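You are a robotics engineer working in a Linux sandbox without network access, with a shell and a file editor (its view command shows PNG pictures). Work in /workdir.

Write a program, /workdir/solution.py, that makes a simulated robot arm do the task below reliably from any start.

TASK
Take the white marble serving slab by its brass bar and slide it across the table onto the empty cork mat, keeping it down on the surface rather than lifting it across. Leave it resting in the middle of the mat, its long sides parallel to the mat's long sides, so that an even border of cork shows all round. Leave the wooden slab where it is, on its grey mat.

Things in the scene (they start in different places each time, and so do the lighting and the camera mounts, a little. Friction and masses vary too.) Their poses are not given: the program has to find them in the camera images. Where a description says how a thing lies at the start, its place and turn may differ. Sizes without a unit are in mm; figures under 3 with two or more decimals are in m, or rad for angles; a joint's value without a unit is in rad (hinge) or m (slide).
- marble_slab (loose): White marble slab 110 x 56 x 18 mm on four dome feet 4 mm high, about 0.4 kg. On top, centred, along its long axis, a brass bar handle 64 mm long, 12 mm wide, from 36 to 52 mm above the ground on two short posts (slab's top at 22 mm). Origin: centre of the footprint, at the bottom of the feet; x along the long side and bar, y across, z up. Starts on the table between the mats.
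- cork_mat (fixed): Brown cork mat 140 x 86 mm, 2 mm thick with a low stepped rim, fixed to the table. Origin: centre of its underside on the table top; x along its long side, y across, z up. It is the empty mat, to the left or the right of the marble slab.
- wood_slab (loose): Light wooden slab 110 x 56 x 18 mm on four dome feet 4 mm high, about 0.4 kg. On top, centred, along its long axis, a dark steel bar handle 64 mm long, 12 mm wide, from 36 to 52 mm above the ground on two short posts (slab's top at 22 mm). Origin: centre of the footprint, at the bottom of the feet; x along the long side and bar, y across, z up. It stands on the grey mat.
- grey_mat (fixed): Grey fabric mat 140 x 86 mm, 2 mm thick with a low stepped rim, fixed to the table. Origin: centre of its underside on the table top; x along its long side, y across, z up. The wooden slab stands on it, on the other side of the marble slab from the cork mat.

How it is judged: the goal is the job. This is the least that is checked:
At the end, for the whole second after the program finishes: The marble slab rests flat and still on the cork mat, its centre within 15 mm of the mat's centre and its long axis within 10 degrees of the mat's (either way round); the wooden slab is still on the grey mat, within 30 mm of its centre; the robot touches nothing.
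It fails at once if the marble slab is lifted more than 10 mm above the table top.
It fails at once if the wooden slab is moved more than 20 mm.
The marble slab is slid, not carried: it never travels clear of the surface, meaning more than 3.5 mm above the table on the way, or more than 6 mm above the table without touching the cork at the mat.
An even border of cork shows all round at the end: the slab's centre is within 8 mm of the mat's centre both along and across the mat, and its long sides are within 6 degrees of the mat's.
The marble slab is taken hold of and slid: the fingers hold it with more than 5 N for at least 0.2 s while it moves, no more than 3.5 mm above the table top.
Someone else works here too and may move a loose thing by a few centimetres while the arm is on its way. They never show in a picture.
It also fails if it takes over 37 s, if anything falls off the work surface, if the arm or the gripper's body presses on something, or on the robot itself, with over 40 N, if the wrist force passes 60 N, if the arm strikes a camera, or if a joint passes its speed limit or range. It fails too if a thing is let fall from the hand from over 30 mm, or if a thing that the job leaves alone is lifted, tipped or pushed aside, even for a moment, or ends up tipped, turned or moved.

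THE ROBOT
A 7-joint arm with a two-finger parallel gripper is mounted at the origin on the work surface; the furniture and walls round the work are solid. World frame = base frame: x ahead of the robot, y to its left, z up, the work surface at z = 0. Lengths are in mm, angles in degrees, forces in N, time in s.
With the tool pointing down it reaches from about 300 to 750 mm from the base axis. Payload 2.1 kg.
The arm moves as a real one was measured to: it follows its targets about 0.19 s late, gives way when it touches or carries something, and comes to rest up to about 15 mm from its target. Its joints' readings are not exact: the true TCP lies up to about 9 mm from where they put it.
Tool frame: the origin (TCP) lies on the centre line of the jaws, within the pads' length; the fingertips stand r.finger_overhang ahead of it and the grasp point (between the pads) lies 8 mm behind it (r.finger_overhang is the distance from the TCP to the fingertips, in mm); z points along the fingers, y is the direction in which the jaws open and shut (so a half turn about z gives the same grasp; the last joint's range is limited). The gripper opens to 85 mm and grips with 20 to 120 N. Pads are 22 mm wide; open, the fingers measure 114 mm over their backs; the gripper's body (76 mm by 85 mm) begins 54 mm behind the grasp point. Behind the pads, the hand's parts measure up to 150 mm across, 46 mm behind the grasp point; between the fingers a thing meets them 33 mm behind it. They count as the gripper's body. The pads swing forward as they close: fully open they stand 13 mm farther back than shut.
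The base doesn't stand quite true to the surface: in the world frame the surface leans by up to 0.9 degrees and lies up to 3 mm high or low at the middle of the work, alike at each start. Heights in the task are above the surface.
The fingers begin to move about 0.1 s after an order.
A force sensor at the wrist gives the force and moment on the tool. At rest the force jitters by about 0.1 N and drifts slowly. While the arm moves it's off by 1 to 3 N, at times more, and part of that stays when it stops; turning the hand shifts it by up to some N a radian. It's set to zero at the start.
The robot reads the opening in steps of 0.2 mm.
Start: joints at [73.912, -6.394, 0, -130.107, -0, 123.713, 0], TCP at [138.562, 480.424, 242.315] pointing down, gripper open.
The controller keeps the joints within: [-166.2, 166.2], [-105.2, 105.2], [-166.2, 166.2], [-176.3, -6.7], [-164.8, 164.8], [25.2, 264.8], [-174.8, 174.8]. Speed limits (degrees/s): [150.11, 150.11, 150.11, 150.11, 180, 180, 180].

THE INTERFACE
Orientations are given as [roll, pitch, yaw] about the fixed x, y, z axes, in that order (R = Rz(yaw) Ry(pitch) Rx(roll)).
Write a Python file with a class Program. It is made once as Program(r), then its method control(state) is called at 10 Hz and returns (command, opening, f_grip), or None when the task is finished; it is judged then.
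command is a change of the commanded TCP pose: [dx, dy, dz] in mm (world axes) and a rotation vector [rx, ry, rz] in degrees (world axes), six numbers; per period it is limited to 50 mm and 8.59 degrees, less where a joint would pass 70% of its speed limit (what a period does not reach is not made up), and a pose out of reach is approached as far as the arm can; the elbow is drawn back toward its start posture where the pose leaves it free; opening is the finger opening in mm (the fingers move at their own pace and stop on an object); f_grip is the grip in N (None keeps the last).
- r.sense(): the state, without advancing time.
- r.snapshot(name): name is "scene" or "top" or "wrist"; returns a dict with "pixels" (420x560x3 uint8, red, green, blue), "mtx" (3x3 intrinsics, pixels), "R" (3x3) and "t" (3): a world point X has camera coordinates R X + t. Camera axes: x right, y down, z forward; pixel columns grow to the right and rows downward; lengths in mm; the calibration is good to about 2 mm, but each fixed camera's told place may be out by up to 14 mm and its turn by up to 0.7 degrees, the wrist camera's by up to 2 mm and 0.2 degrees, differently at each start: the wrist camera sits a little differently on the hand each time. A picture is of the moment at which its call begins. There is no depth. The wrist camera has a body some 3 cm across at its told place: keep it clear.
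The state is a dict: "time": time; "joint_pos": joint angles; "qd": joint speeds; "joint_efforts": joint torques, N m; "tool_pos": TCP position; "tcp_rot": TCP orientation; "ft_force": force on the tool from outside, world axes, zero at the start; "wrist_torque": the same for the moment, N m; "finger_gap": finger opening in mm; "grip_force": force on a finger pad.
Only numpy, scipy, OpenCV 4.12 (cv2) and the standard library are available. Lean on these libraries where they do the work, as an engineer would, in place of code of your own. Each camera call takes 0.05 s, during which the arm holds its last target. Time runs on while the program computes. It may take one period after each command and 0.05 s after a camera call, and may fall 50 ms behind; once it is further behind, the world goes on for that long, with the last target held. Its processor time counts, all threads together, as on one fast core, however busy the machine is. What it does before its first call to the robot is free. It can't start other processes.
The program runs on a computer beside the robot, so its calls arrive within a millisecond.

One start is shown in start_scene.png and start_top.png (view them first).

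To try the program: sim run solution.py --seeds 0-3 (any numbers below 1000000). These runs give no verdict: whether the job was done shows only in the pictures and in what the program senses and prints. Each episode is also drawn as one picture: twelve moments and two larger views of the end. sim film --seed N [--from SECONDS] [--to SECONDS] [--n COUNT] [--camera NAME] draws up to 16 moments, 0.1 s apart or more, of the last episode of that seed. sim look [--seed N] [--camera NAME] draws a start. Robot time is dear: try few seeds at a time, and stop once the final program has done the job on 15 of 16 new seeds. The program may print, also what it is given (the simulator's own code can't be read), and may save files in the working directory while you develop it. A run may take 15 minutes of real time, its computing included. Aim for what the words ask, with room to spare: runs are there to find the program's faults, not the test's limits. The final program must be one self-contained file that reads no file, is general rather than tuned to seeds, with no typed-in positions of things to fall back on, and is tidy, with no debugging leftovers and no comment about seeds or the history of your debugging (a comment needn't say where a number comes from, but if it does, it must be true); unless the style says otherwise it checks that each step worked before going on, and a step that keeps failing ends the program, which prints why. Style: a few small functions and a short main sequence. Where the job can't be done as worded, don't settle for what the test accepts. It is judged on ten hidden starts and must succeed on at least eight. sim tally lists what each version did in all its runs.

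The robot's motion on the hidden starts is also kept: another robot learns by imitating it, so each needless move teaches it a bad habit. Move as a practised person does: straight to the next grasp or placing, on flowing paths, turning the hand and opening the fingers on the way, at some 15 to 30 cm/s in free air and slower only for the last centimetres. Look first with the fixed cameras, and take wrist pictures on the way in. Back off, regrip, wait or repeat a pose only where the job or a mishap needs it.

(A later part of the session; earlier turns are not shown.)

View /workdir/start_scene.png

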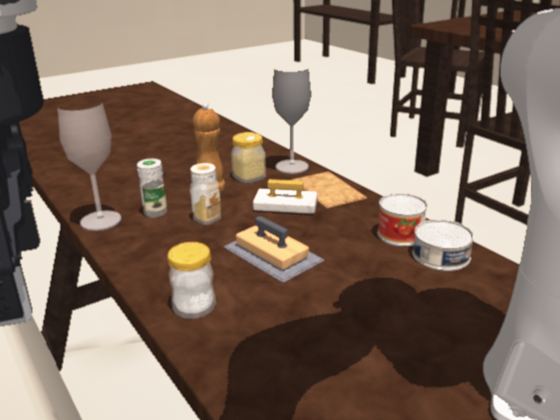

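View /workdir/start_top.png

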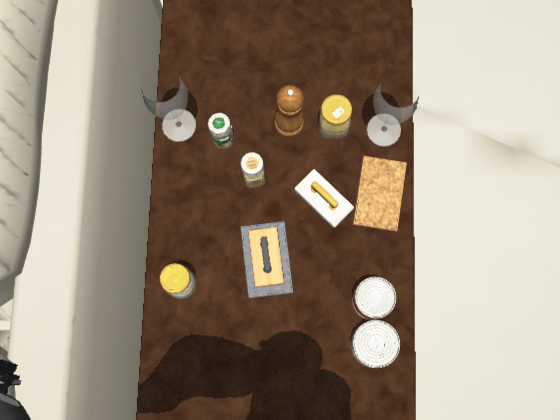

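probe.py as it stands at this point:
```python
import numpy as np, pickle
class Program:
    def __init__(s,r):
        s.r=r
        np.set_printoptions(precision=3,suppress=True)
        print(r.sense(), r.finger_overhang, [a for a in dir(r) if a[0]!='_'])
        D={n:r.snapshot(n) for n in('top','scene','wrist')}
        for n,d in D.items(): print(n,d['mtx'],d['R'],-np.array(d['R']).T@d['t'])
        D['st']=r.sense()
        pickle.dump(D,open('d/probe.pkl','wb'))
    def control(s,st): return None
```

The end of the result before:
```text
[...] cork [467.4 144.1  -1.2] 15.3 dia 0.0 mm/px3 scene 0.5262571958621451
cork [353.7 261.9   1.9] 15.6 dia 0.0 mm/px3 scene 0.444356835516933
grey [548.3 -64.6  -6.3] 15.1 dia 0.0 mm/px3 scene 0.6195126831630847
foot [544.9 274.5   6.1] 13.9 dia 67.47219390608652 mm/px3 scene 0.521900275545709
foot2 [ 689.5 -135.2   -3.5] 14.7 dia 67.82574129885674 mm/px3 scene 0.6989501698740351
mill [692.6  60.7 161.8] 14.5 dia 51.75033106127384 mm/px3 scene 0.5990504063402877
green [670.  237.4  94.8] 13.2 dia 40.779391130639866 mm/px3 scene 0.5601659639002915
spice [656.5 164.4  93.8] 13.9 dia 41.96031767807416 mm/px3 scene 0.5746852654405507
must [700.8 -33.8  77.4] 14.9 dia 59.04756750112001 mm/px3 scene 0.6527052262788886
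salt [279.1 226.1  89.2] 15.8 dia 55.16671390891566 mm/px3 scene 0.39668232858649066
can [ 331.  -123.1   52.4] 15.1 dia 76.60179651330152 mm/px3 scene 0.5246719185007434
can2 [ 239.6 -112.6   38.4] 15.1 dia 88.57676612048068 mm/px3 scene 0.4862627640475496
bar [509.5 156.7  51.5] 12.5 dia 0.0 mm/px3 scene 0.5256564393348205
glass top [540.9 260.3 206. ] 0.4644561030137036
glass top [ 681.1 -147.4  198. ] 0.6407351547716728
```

```bash
cd /workdir; cat > cue.py <<'E'
import cv2,numpy as np
rows=[]
for s in (25,20,11,9,34,23):
    I=cv2.imread(f'looks/top_{s}.png')[80:390,130:440]; f=I.astype(np.float32);B,G,R=cv2.split(f)
    med=np.median(f[:,60:250].reshape(-1,3),0);print(s,med)
    g=lambda x:cv2.cvtColor(np.clip(x,0,255).astype(np.uint8),8)
    rows.append(np.hstack([I,g((B/(R+1)-.3)*300),g((G/(R+1)-.5)*500),g((G>1.4*med[1])*255),g((G-B)/(R+1)*400),g((G-.65*R)*5+40)]))
cv2.imwrite('m.png',np.vstack(rows))
E
python3 cue.py
```

View /workdir/m.png

```text
25 [47. 65. 97.]
20 [37. 52. 77.]
11 [38. 55. 84.]
9 [ 44.  66. 101.]
34 [ 53.  74. 107.]
23 [37. 54. 84.]
```

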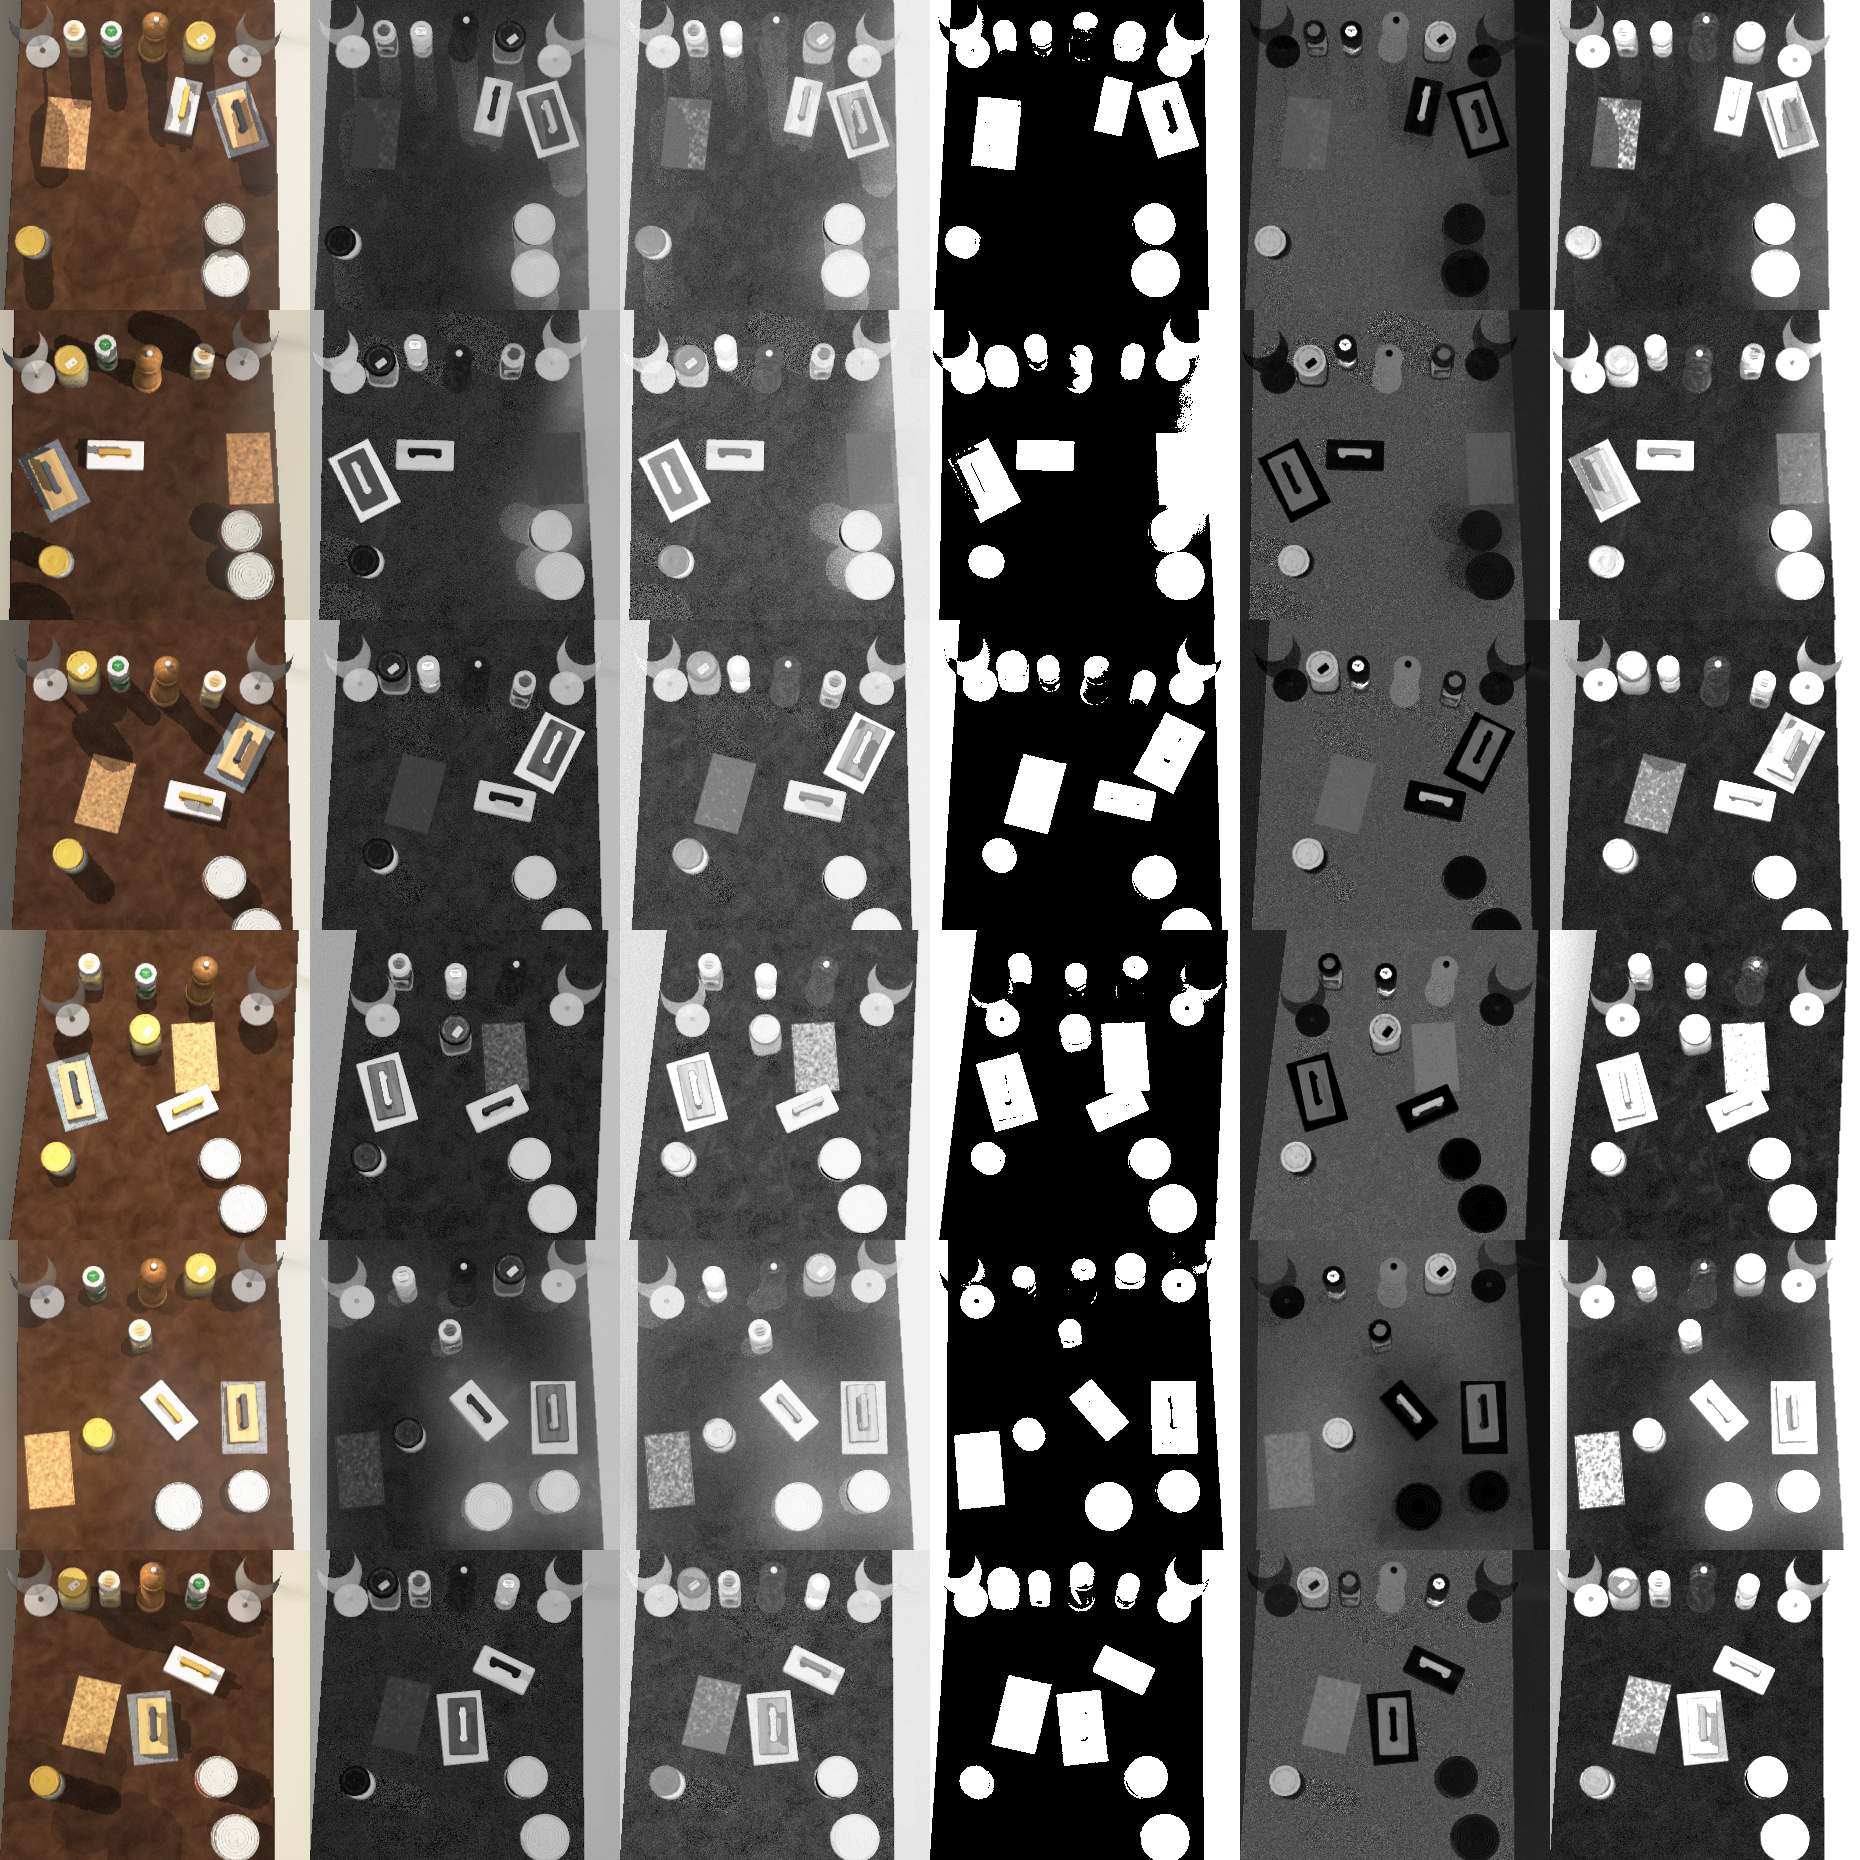

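```bash
cd /workdir; cat > p1_see.py <<'E'
"""Slide the marble slab by its bar onto the middle of the cork mat.

Poses on the table are arrays (x, y, yaw), hand poses (x, y, z, yaw); mm and degrees.
"""
import cv2
import numpy as np
from scipy.interpolate import CubicSpline
from scipy.optimize import least_squares
from scipy.spatial.transform import Rotation

cv2.setNumThreads(1)

SLAB, MAT, BAR = np.array([110., 56.]), np.array([140., 86.]), np.array([64., 12.])
SLAB_BOTTOM, SLAB_TOP, BAR_TOP, MAT_TOP = 4., 22., 52., 2.
REACH_CENTRE, REACH_SPAN = (480., 0.), 360.  # square searched in front of the robot
CELL = 2.                                    # mm per pixel of the plan views

# Tableware: how many, radius, height, the round edge seen from above (z, radius),
# and the coloured rings that mark it (colour, z, inner radius, outer radius).
TABLEWARE = (
    (1, 45, 42, (39, 44), (("pale", 39, 0, 40),)),                            # wide tin
    (1, 39, 57, (53, 38), (("pale", 53, 0, 34),)),                            # tall tin
    (2, 42, 210, (3, 34), (("pale", 3, 0, 30),)),                             # wine glasses
    (2, 34, 92, (84, 28), (("yellow", 84, 14, 25),)),                         # jars
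    (2, 24, 100, (94, 20), (("pale", 94, 14, 18),)),                          # spice pots
    (1, 30, 168, (138, 24), (("brown", 8, 0, 22), ("brown", 135, 12, 20), ("pale", 160, 0, 4))),  # mill
)


class Failure(Exception):
    """A step that could not be done."""


def turn(yaw):
    c, s = np.cos(np.radians(yaw)), np.sin(np.radians(yaw))
    return np.array([[c, -s], [s, c]])


def wrap(angle, period=180.):
    return (angle + period / 2) % period - period / 2


# ---------------------------------------------------------------- seeing

def colours(shot):
    """Colour masks and edge cues, mostly ratios so that shadows matter little."""
    r, g, b = cv2.split(shot["pixels"].astype(np.float32))
    warm = (g - b) / (r + 1)
    table = np.median((g - b)[::4, ::4][(b < 0.6 * r)[::4, ::4]]) if (b < 0.6 * r)[::4, ::4].any() else 20.
    masks = {
        "pale": (b > 0.72 * r) & (b > 45),
        "yellow": warm > 0.42,
        "brown": (warm > 0.25) & (g < 0.74 * r),
        "tan": (warm > 0.2) & (warm < 0.45) & (g - b > 1.45 * table) & (g > 0.64 * r),
    }
    cues = {name: mask.astype(np.float32) for name, mask in masks.items()}
    cues["light"] = np.log(g + 10)
    return cues


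def plan_view(shot, image, z, centre, span):
    """The image resampled on the level plane at height z: columns run along x, rows along y."""
    R, t = shot["R"], shot["t"]
    corner = [centre[0] - span, centre[1] - span, z]
    H = shot["mtx"] @ np.column_stack([R[:, 0] * CELL, R[:, 1] * CELL, R @ corner + t])
    n = int(2 * span / CELL) + 1
    return cv2.warpPerspective(image, H, (n, n), flags=cv2.INTER_LINEAR | cv2.WARP_INVERSE_MAP)


def box_mean(image, outer, inner=(0, 0)):
    """Mean over a rectangle round each pixel, leaving out an inner rectangle."""
    sizes = [tuple(2 * int(s / CELL / 2) + 1 for s in size) for size in (outer, inner)]
    total, hole = (cv2.boxFilter(image, -1, s, normalize=False) for s in sizes)
    return (total - hole) / (np.prod(sizes[0]) - np.prod(sizes[1]))


def search(shot, marks, centre, span, yaws):
    """Pose and score of the best match to concentric rectangles (mask, z, outer, inner, weight)."""
    views = [plan_view(shot, mask, z, centre, span) for mask, z, *_ in marks]
    middle = (len(views[0]) - 1) / 2
    best = (None, -np.inf)
    for yaw in yaws:
        M = cv2.getRotationMatrix2D((middle, middle), float(yaw), 1)
        score = sum(weight * box_mean(cv2.warpAffine(view, M, view.shape), outer, inner)
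                    for view, (_, _, outer, inner, weight) in zip(views, marks))
        _, peak, _, cell = cv2.minMaxLoc(score)
        if peak > best[1]:
            best = np.append(centre + turn(yaw) @ (np.array(cell) - middle) * CELL, yaw), peak
    return best


def marble_marks(c):
    return ((c["pale"], SLAB_TOP, SLAB, SLAB - 20, 0.7), (c["yellow"], BAR_TOP - 3, BAR, (0, 0), 0.3),
            (c["pale"], SLAB_TOP, SLAB + 16, SLAB + 4, -0.3))


def cork_marks(c):
    return ((c["tan"], MAT_TOP, MAT, (0, 0), 1.), (c["tan"], MAT_TOP, MAT + 16, MAT, -0.4))


def wood_marks(c):
    return ((c["pale"], MAT_TOP, MAT, SLAB + 12, 0.5), (c["pale"], SLAB_TOP, SLAB, SLAB - 20, -0.5),
            (c["tan"], SLAB_TOP, SLAB, SLAB - 20, 0.5))


def ring_kernel(inner, outer):
    """Averaging kernel over a ring, and the ring's outward directions."""
    n = int(outer / CELL) + 1
    y, x = np.mgrid[-n:n + 1, -n:n + 1] * CELL
    d = np.hypot(x, y)
    ring = ((d >= inner) & (d <= outer)).astype(np.float32)
    return ring / ring.sum(), x / (d + 1e-6), y / (d + 1e-6)


def find_tableware(shot, c, taken):
    """Upright cylinders (x, y, radius, height) round the tableware, away from the poses taken."""
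    def view(name, z):
        return plan_view(shot, c[name], z, REACH_CENTRE, REACH_SPAN)

    corner = np.array(REACH_CENTRE) - REACH_SPAN
    free = np.ones_like(view("light", 0))
    for pose in taken:
        cv2.circle(free, np.int32((pose[:2] - corner) / CELL), int(45 / CELL), 0, -1)
    found = []
    for count, radius, height, (edge_z, edge_radius), rings in TABLEWARE:
        gx, gy = (cv2.Sobel(view("light", edge_z), -1, *d) for d in ((1, 0), (0, 1)))
        size = cv2.magnitude(gx, gy) + 0.4
        ring, nx, ny = ring_kernel(edge_radius - CELL, edge_radius + CELL)
        score = -cv2.filter2D(gx / size, -1, ring * nx) - cv2.filter2D(gy / size, -1, ring * ny)
        for name, z, inner, outer in rings:
            score *= cv2.filter2D(view(name, z), -1, ring_kernel(inner, outer)[0])
        for _ in range(count):
            _, peak, _, cell = cv2.minMaxLoc(score * free)
            if peak > 0.0:
                found.append([*(corner + np.array(cell) * CELL), radius, height, peak])
                cv2.circle(free, cell, int((radius + 12) / CELL), 0, -1)
    return np.array(found).reshape(-1, 5)
E
cat > t1.py <<'E'
import pickle,time,sys
exec(open('p1_see.py').read())
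np.set_printoptions(precision=2,suppress=True,linewidth=200)
D=pickle.load(open('d/probe.pkl','rb'))['top']
def pr(P):
    q=(np.array(P)@D['R'].T+D['t'])@D['mtx'].T;return q[...,:2]/q[...,2:]
out=[]
for s in range(42):
    I=cv2.imread(f'looks/top_{s}.png');shot=dict(D,pixels=I[...,::-1].copy())
    t=time.time();c=colours(shot)
    P=[search(shot,m(c),REACH_CENTRE,REACH_SPAN,range(-90,90,6)) for m in(marble_marks,cork_marks,wood_marks)]
    t1=time.time();W=find_tableware(shot,c,[p[0] for p in P])
    print(s,np.array([p[1] for p in P]),W[:,4],round(t1-t,2),round(time.time()-t1,2))
    for (p,_),sz,z in zip(P,(SLAB,MAT,SLAB),(22,2,22)):
        q=np.array([[1,1],[1,-1],[-1,-1],[-1,1]])*sz/2@turn(p[2]).T+p[:2]
        cv2.polylines(I,[np.int32(pr(np.c_[q,[z]*4]))],True,(0,255,0))
    a=np.linspace(0,6.3,30)
    for x,y,r,h,_ in W:
        cv2.polylines(I,[np.int32(pr(np.c_[x+r*np.cos(a),y+r*np.sin(a),a*0]))],True,{42:(255,255,0),57:(255,0,0),210:(0,0,255),92:(0,255,255),100:(255,0,255),168:(255,255,255)}[h])
    out.append(I[70:410,130:440])
for k in (0,1):cv2.imwrite(f'm{k}.png',np.vstack([np.hstack(out[21*k+j:21*k+j+7]) for j in (0,7,14)]))
E
python3 t1.py
```

View /workdir/m0.png

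View /workdir/m1.png

```text
0 [0.85 0.93 0.78] [0.86 0.86 0.86 0.84 0.72 0.47 0.86 0.84 0.63] 0.45 0.15
1 [0.72 0.93 0.86] [0.89 0.87 0.85 0.85 0.76 0.58 0.83 0.83 0.68] 0.44 0.16
2 [0.79 0.94 0.81] [0.87 0.86 0.85 0.84 0.67 0.49 0.87 0.85 0.51] 0.4 0.15
3 [0.81 0.93 0.51] [0.88 0.87 0.86 0.86 0.63 0.43 0.86 0.84 0.6 ] 0.4 0.15
4 [0.86 0.93 0.61] [0.87 0.85 0.84 0.83 0.7  0.44 0.85 0.83 0.61] 0.41 0.15
5 [0.83 0.93 0.5 ] [0.86 0.85 0.85 0.85 0.7  0.59 0.89 0.87 0.59] 0.42 0.15
6 [0.81 0.95 0.68] [0.85 0.86 0.83 0.82 0.72 0.53 0.86 0.85 0.47] 0.43 0.16
7 [0.86 0.94 0.87] [0.88 0.87 0.85 0.83 0.83 0.5  0.84 0.84 0.64] 0.47 0.15
8 [0.83 0.94 0.51] [0.86 0.87 0.86 0.84 0.71 0.59 0.86 0.86 0.63] 0.48 0.16
9 [0.83 0.89 0.64] [0.88 0.88 0.86 0.85 0.67 0.31 0.87 0.87 0.6 ] 0.48 0.15
10 [0.78 0.92 0.71] [0.85 0.84 0.85 0.83 0.63 0.44 0.86 0.85 0.63] 0.44 0.16
11 [0.81 0.93 0.8 ] [0.86 0.85 0.86 0.84 0.64 0.41 0.88 0.87 0.53] 0.47 0.15
12 [0.75 0.94 0.65] [0.87 0.74 0.86 0.86 0.68 0.5  0.87 0.87 0.61] 0.47 0.15
13 [0.78 0.94 0.82] [0.86 0.85 0.84 0.82 0.68 0.47 0.83 0.83 0.54] 0.45 0.16
14 [0.85 0.94 0.8 ] [0.88 0.87 0.85 0.85 0.7  0.5  0.84 0.84 0.66] 0.44 0.15
15 [0.76 0.93 0.6 ] [0.84 0.84 0.83 0.82 0.71 0.45 0.85 0.85 0.51] 0.4 0.15
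16 [0.86 0.95 0.72] [0.88 0.87 0.86 0.86 0.69 0.5  0.88 0.88 0.68] 0.4 0.15
17 [0.81 0.91 0.85] [0.8  0.84 0.83 0.83 0.79 0.55 0.85 0.84 0.61] 0.43 0.16
18 [0.82 0.93 0.73] [0.87 0.84 0.87 0.86 0.69 0.52 0.86 0.85 0.62] 0.47 0.15
19 [0.77 0.95 0.67] [0.85 0.87 0.85 0.83 0.64 0.46 0.87 0.86 0.62] 0.39 0.13
20 [0.68 0.87 0.82] [0.84 0.81 0.82 0.79 0.55 0.21 0.82 0.8  0.57] 0.41 0.15
21 [0.81 0.94 0.7 ] [0.87 0.87 0.84 0.84 0.66 0.41 0.87 0.87 0.14] 0.44 0.14
22 [0.82 0.93 0.5 ] [0.85 0.86 0.85 0.82 0.68 0.46 0.86 0.86 0.62] 0.41 0.14
23 [0.79 0.95 0.77] [0.86 0.85 0.85 0.82 0.46 0.2  0.84 0.82 0.53] 0.37 0.15
24 [0.83 0.94 0.58] [0.88 0.7  0.85 0.85 0.74 0.38 0.86 0.86 0.62] 0.38 0.14
25 [0.8  0.94 0.7 ] [0.83 0.82 0.84 0.82 0.49 0.38 0.86 0.86 0.47] 0.37 0.15
26 [0.81 0.93 0.75] [0.86 0.86 0.86 0.84 0.66 0.46 0.86 0.85 0.59] 0.39 0.15
27 [0.84 0.96 0.73] [0.87 0.87 0.86 0.86 0.72 0.55 0.88 0.87 0.58] 0.43 0.16
28 [0.84 0.92 0.8 ] [0.89 0.87 0.86 0.85 0.63 0.43 0.87 0.85 0.59] 0.45 0.14
29 [0.82 0.91 0.74] [0.89 0.88 0.86 0.86 0.72 0.53 0.86 0.86 0.64] 0.44 0.15
30 [0.74 0.95 0.76] [0.87 0.86 0.86 0.83 0.54 0.27 0.86 0.85 0.51] 0.46 0.15
31 [0.81 0.92 0.8 ] [0.89 0.87 0.85 0.84 0.71 0.49 0.88 0.88 0.58] 0.43 0.15
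32 [0.8  0.95 0.75] [0.83 0.84 0.85 0.84 0.76 0.54 0.87 0.87 0.55] 0.43 0.14
33 [0.84 0.95 0.76] [0.88 0.86 0.83 0.83 0.64 0.41 0.85 0.84 0.54] 0.38 0.14
34 [0.8  0.92 0.78] [0.84 0.84 0.82 0.82 0.75 0.54 0.85 0.83 0.55] 0.42 0.14
35 [0.71 0.93 0.79] [0.85 0.83 0.84 0.82 0.77 0.35 0.85 0.85 0.54] 0.41 0.14
36 [0.83 0.95 0.76] [0.86 0.86 0.84 0.83 0.74 0.55 0.87 0.87 0.48] 0.45 0.16
37 [0.79 0.95 0.55] [0.82 0.86 0.86 0.85 0.75 0.52 0.87 0.87 0.62] 0.45 0.18
38 [0.84 0.93 0.83] [0.85 0.85 0.85 0.83 0.74 0.48 0.86 0.86 0.51] 0.43 0.15
39 [0.84 0.95 0.76] [0.87 0.86 0.85 0.84 0.66 0.47 0.86 0.83 0.66] 0.43 0.15
40 [0.81 0.93 0.8 ] [0.87 0.87 0.85 0.85 0.72 0.44 0.87 0.86 0.6 ] 0.43 0.14
41 [0.67 0.93 0.79] [0.85 0.85 0.86 0.81 0.69 0.22 0.86 0.85 0.01] 0.46 0.16
```

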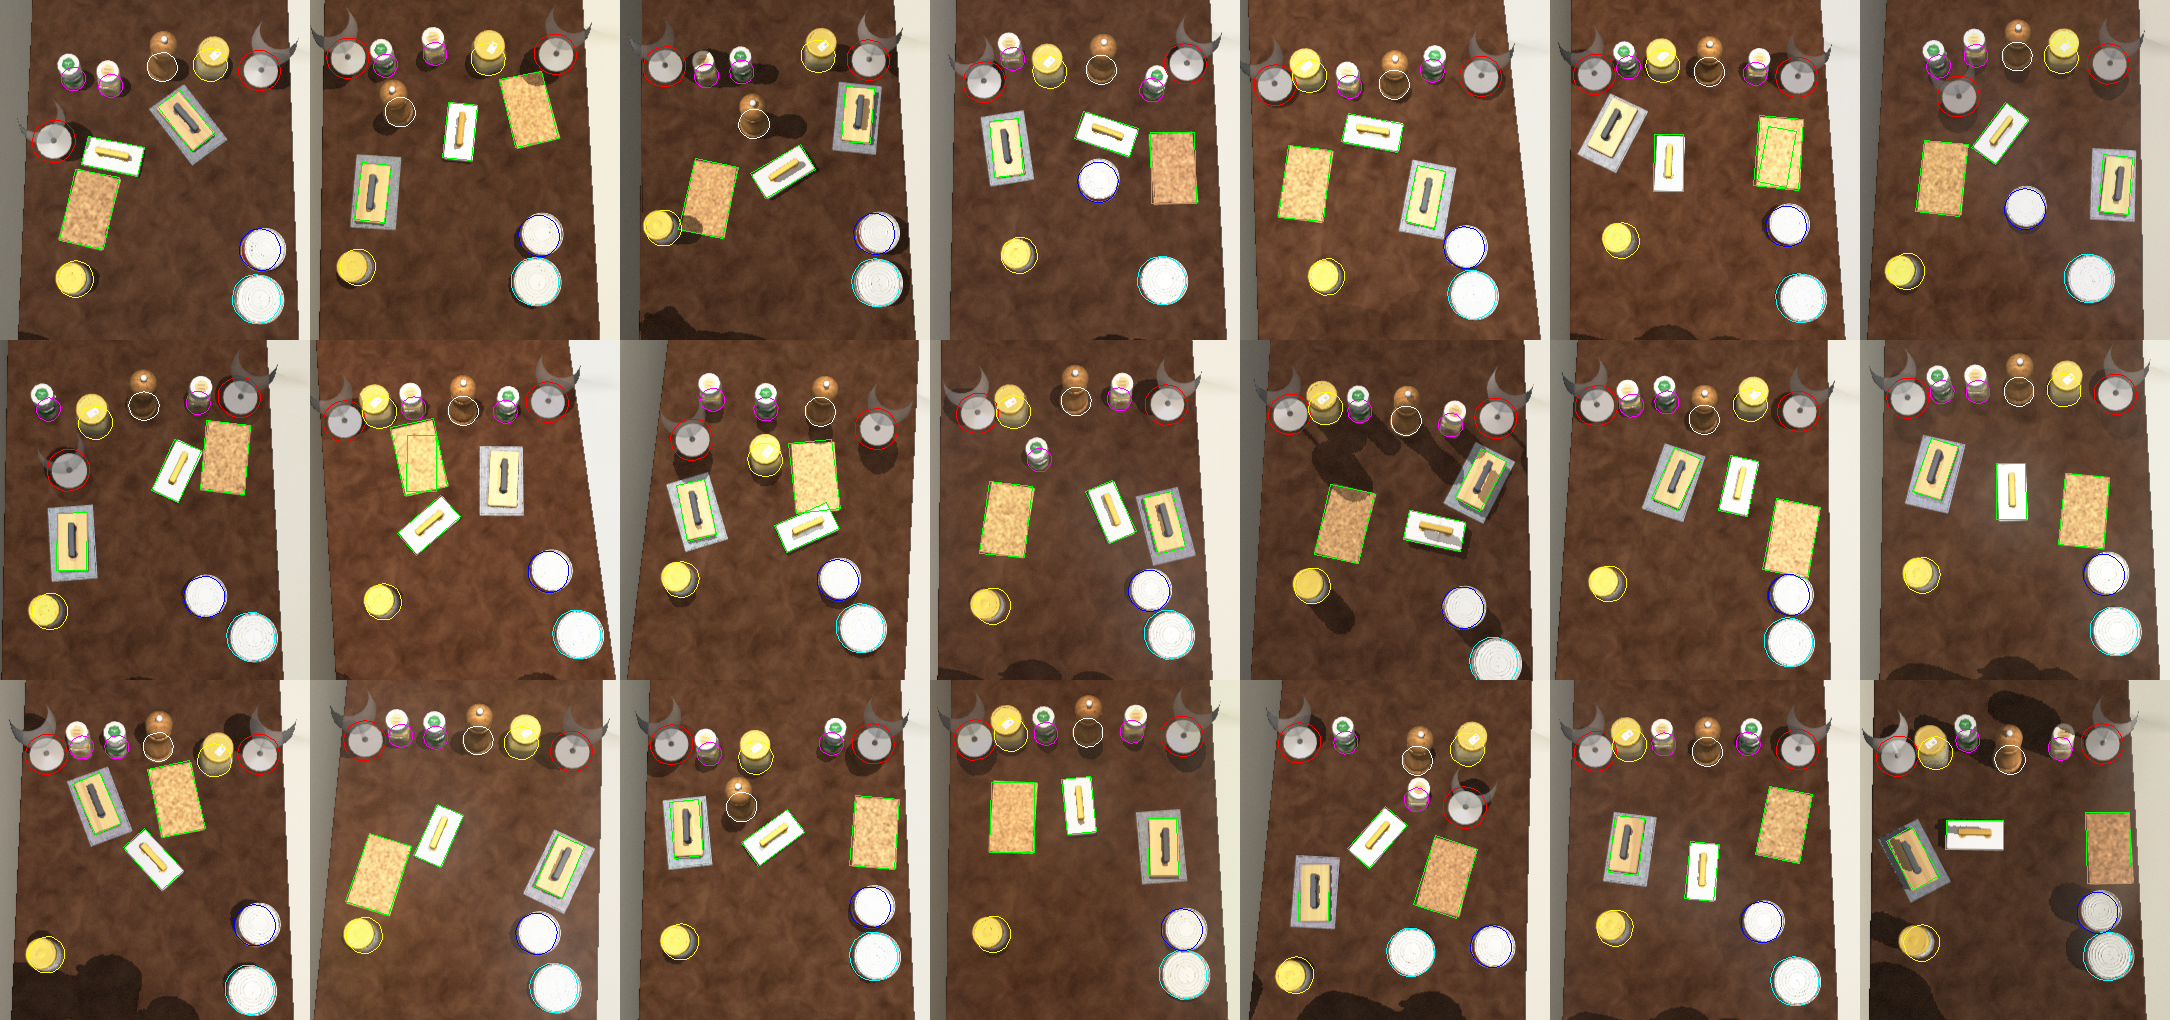

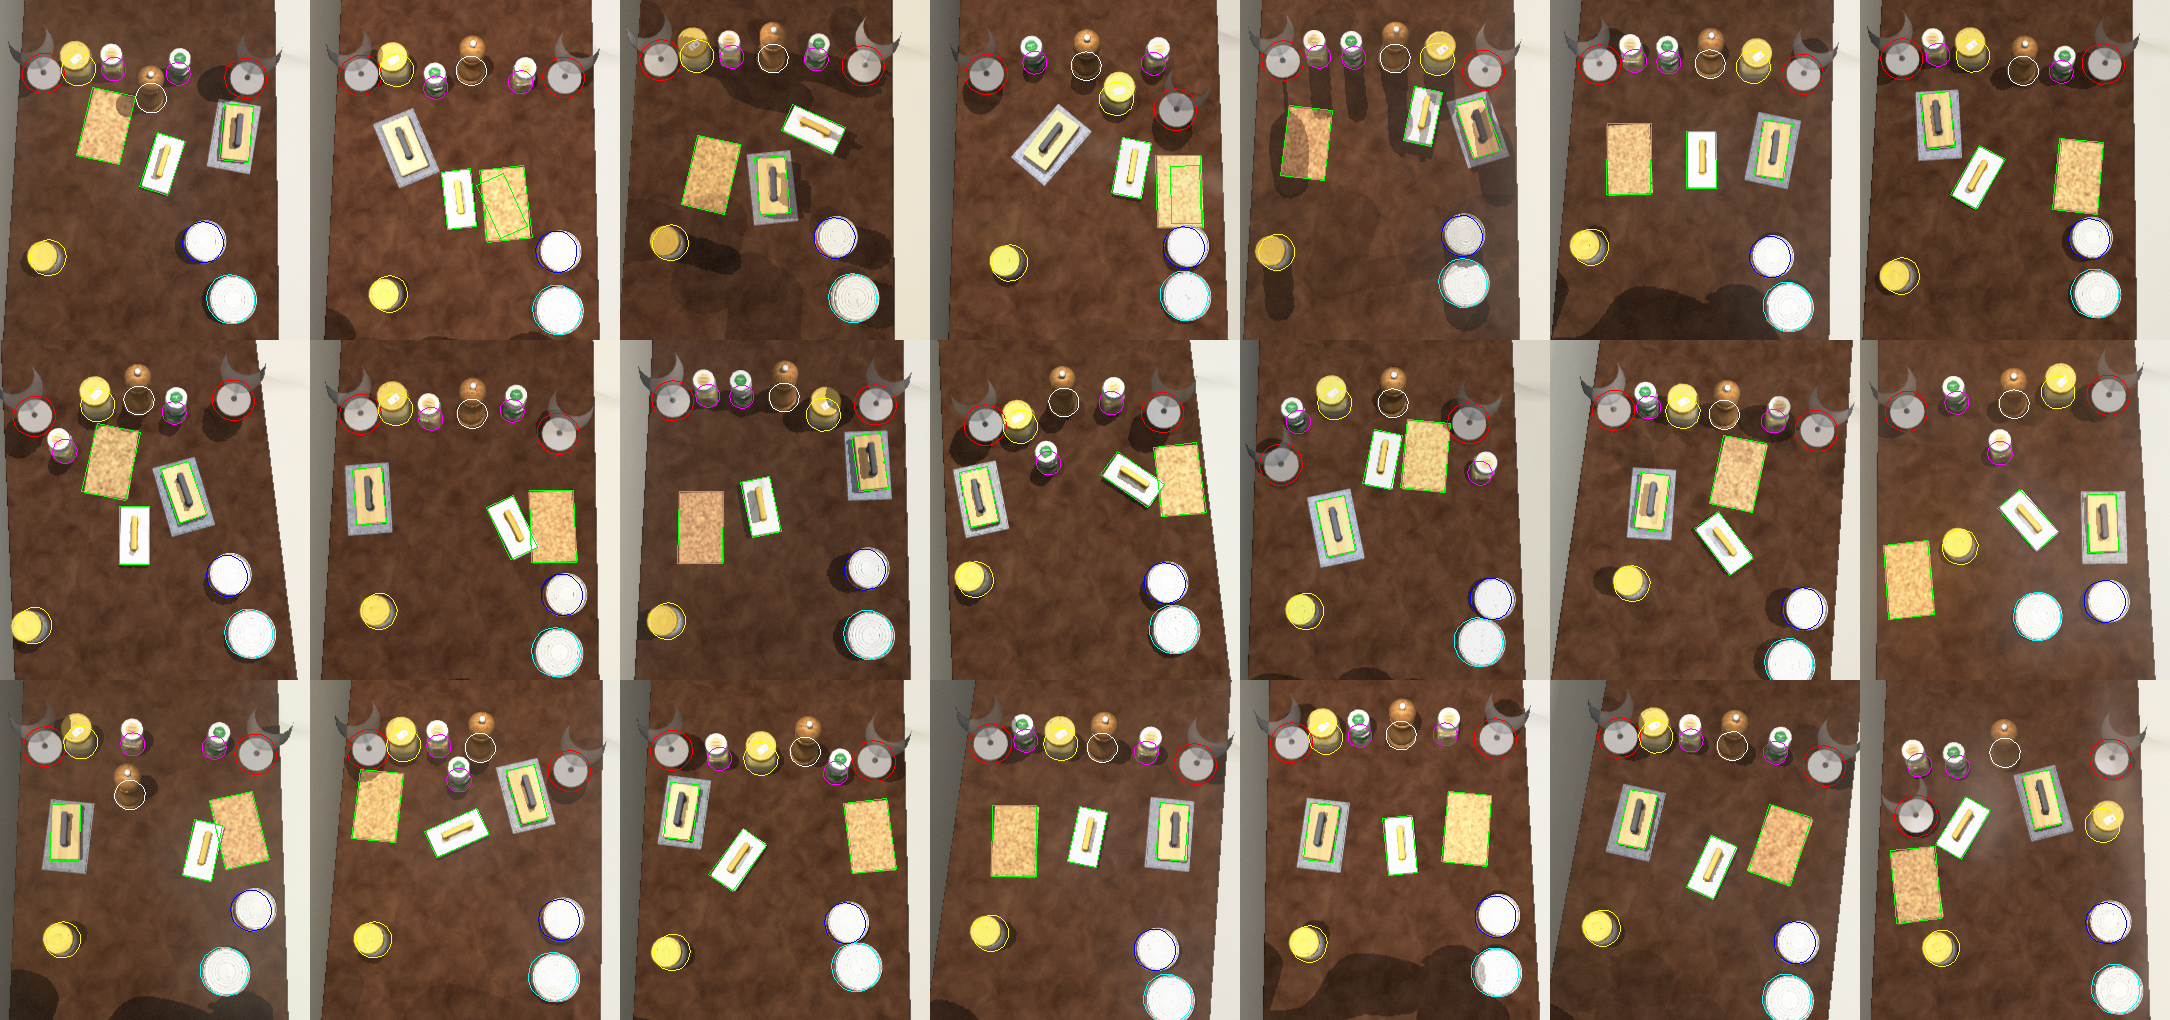

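```bash
cd /workdir; python3 - <<'E'
s=open('p1_see.py').read()
a=s.index('def colours');b=s.index('def plan_view')
s=s[:a]+'''def colours(shot):
    """Colour masks and a brightness image; made of ratios, so that shadows matter little."""
    r, g, b = cv2.split(cv2.GaussianBlur(shot["pixels"].astype(np.float32), (3, 3), 0.6))
    warm = (g - b) / (r + 1)
    hue = (g - b) / np.maximum(r - b, 1)
    masks = {
        "pale": (b > 0.72 * r) & (b > 45),
        "grey": (b > 0.9 * r) & (b > 45),
        "yellow": warm > 0.42,
        "tan": (hue > 0.43) & (warm > 0.17) & (g - b > 22),
    }
    images = {name: mask.astype(np.float32) for name, mask in masks.items()}
    images["light"] = np.log(g + 10)
    return images


'''+s[b:]
s=s.replace('"brown"','"tan"')
a=s.index('def wood_marks');b=s.index('def ring_kernel')
s=s[:a]+'''def wood_marks(c):
    return ((c["grey"], MAT_TOP, MAT, SLAB + 12, 0.7), (c["grey"], SLAB_TOP, SLAB, SLAB - 20, -0.7),
            (c["tan"], SLAB_TOP, SLAB, SLAB - 20, 0.3))


'''+s[b:]
open('p1_see.py','w').write(s)
import cv2,numpy as np
rows=[]
for s in (25,20,41,9,21,23):
    I=cv2.imread(f'looks/top_{s}.png')[80:390,130:440]; f=cv2.GaussianBlur(I.astype(np.float32),(3,3),.6);B,G,R=cv2.split(f)
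    hue=(G-B)/np.maximum(R-B,1)
    g=lambda x:cv2.cvtColor(np.clip(x,0,255).astype(np.uint8),8)
    rows.append(np.hstack([I,g((hue-.3)*1000),g(((hue>.43)&((G-B)/R>.17)&(G-B>22))*255)]))
cv2.imwrite('m.png',np.hstack([np.vstack(rows[:3]),np.vstack(rows[3:])]))
E
python3 t1.py
```

View /workdir/m.png

```text
0 [0.83 0.92 0.75] [0.86 0.86 0.85 0.83 0.8  0.45 0.85 0.83 0.66] 0.47 0.17
1 [0.69 0.92 0.83] [0.89 0.87 0.84 0.84 0.81 0.59 0.84 0.83 0.7 ] 0.46 0.15
2 [0.79 0.94 0.78] [0.87 0.87 0.84 0.83 0.75 0.47 0.86 0.84 0.47] 0.44 0.15
3 [0.78 0.93 0.74] [0.88 0.87 0.85 0.85 0.7  0.4  0.85 0.84 0.67] 0.39 0.15
4 [0.85 0.92 0.78] [0.87 0.85 0.83 0.83 0.75 0.42 0.84 0.84 0.63] 0.39 0.16
5 [0.82 0.93 0.67] [0.87 0.87 0.84 0.84 0.78 0.57 0.88 0.87 0.49] 0.37 0.15
6 [0.79 0.94 0.68] [0.85 0.86 0.82 0.81 0.79 0.54 0.85 0.85 0.48] 0.44 0.14
7 [0.84 0.93 0.87] [0.88 0.87 0.84 0.84 0.85 0.53 0.84 0.84 0.37] 0.45 0.16
8 [0.83 0.93 0.72] [0.87 0.87 0.85 0.83 0.77 0.58 0.86 0.86 0.59] 0.44 0.15
9 [0.82 0.89 0.72] [0.88 0.88 0.85 0.84 0.76 0.25 0.87 0.86 0.58] 0.45 0.15
10 [0.77 0.93 0.67] [0.85 0.85 0.84 0.82 0.71 0.4  0.85 0.85 0.65] 0.45 0.16
11 [0.78 0.92 0.78] [0.86 0.86 0.85 0.83 0.74 0.39 0.87 0.86 0.51] 0.42 0.16
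12 [0.72 0.94 0.63] [0.88 0.77 0.85 0.85 0.78 0.45 0.86 0.86 0.51] 0.42 0.16
13 [0.76 0.9  0.79] [0.86 0.85 0.83 0.82 0.76 0.45 0.83 0.82 0.68] 0.4 0.16
14 [0.84 0.94 0.77] [0.87 0.87 0.84 0.84 0.77 0.48 0.84 0.83 0.67] 0.45 0.17
15 [0.72 0.89 0.73] [0.84 0.83 0.82 0.81 0.77 0.44 0.84 0.84 0.57] 0.45 0.15
16 [0.85 0.94 0.7 ] [0.88 0.87 0.86 0.85 0.78 0.47 0.87 0.86 0.65] 0.44 0.16
17 [0.8  0.91 0.8 ] [0.8  0.84 0.82 0.82 0.83 0.58 0.85 0.84 0.59] 0.46 0.16
18 [0.81 0.93 0.73] [0.88 0.86 0.86 0.86 0.77 0.51 0.86 0.85 0.63] 0.43 0.16
19 [0.76 0.95 0.65] [0.86 0.87 0.85 0.83 0.72 0.41 0.86 0.86 0.58] 0.42 0.15
20 [0.69 0.95 0.8 ] [0.84 0.81 0.81 0.79 0.57 0.15 0.82 0.79 0.6 ] 0.4 0.16
21 [0.79 0.93 0.68] [0.88 0.87 0.84 0.83 0.75 0.38 0.86 0.86 0.37] 0.42 0.15
22 [0.81 0.93 0.66] [0.86 0.86 0.84 0.82 0.73 0.43 0.85 0.85 0.6 ] 0.45 0.14
23 [0.78 0.94 0.71] [0.87 0.86 0.84 0.82 0.49 0.16 0.84 0.82 0.54] 0.49 0.15
24 [0.81 0.91 0.82] [0.88 0.75 0.84 0.84 0.79 0.35 0.86 0.85 0.24] 0.47 0.16
25 [0.78 0.95 0.7 ] [0.83 0.84 0.83 0.81 0.53 0.33 0.85 0.85 0.6 ] 0.43 0.15
26 [0.78 0.93 0.74] [0.86 0.86 0.85 0.83 0.74 0.44 0.85 0.84 0.61] 0.38 0.15
27 [0.82 0.95 0.72] [0.88 0.88 0.85 0.85 0.79 0.54 0.88 0.87 0.46] 0.38 0.13
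28 [0.82 0.91 0.83] [0.88 0.87 0.85 0.84 0.71 0.38 0.86 0.85 0.52] 0.35 0.15
29 [0.8  0.91 0.71] [0.88 0.88 0.85 0.85 0.78 0.51 0.86 0.86 0.65] 0.37 0.15
30 [0.74 0.94 0.73] [0.87 0.87 0.85 0.83 0.6  0.25 0.85 0.85 0.47] 0.32 0.14
31 [0.81 0.91 0.79] [0.89 0.87 0.85 0.82 0.77 0.47 0.87 0.87 0.22] 0.32 0.14
32 [0.79 0.93 0.8 ] [0.84 0.85 0.85 0.83 0.82 0.55 0.86 0.86 0.44] 0.31 0.13
33 [0.83 0.95 0.77] [0.88 0.87 0.83 0.82 0.72 0.38 0.84 0.84 0.59] 0.34 0.14
34 [0.78 0.92 0.72] [0.85 0.84 0.81 0.81 0.8  0.56 0.85 0.83 0.63] 0.39 0.15
35 [0.7  0.92 0.75] [0.85 0.83 0.83 0.81 0.81 0.35 0.85 0.85 0.52] 0.41 0.15
36 [0.82 0.95 0.73] [0.87 0.86 0.83 0.82 0.81 0.56 0.86 0.86 0.56] 0.42 0.15
37 [0.77 0.94 0.72] [0.83 0.86 0.84 0.84 0.82 0.52 0.86 0.86 0.57] 0.42 0.14
38 [0.82 0.92 0.79] [0.85 0.85 0.84 0.82 0.8  0.47 0.85 0.85 0.45] 0.43 0.14
39 [0.81 0.94 0.74] [0.88 0.87 0.84 0.83 0.76 0.44 0.85 0.83 0.66] 0.34 0.14
40 [0.78 0.92 0.77] [0.86 0.86 0.85 0.84 0.79 0.44 0.86 0.86 0.59] 0.38 0.15
41 [0.67 0.93 0.75] [0.85 0.85 0.85 0.8  0.78 0.19 0.85 0.85 0.22] 0.35 0.15
```

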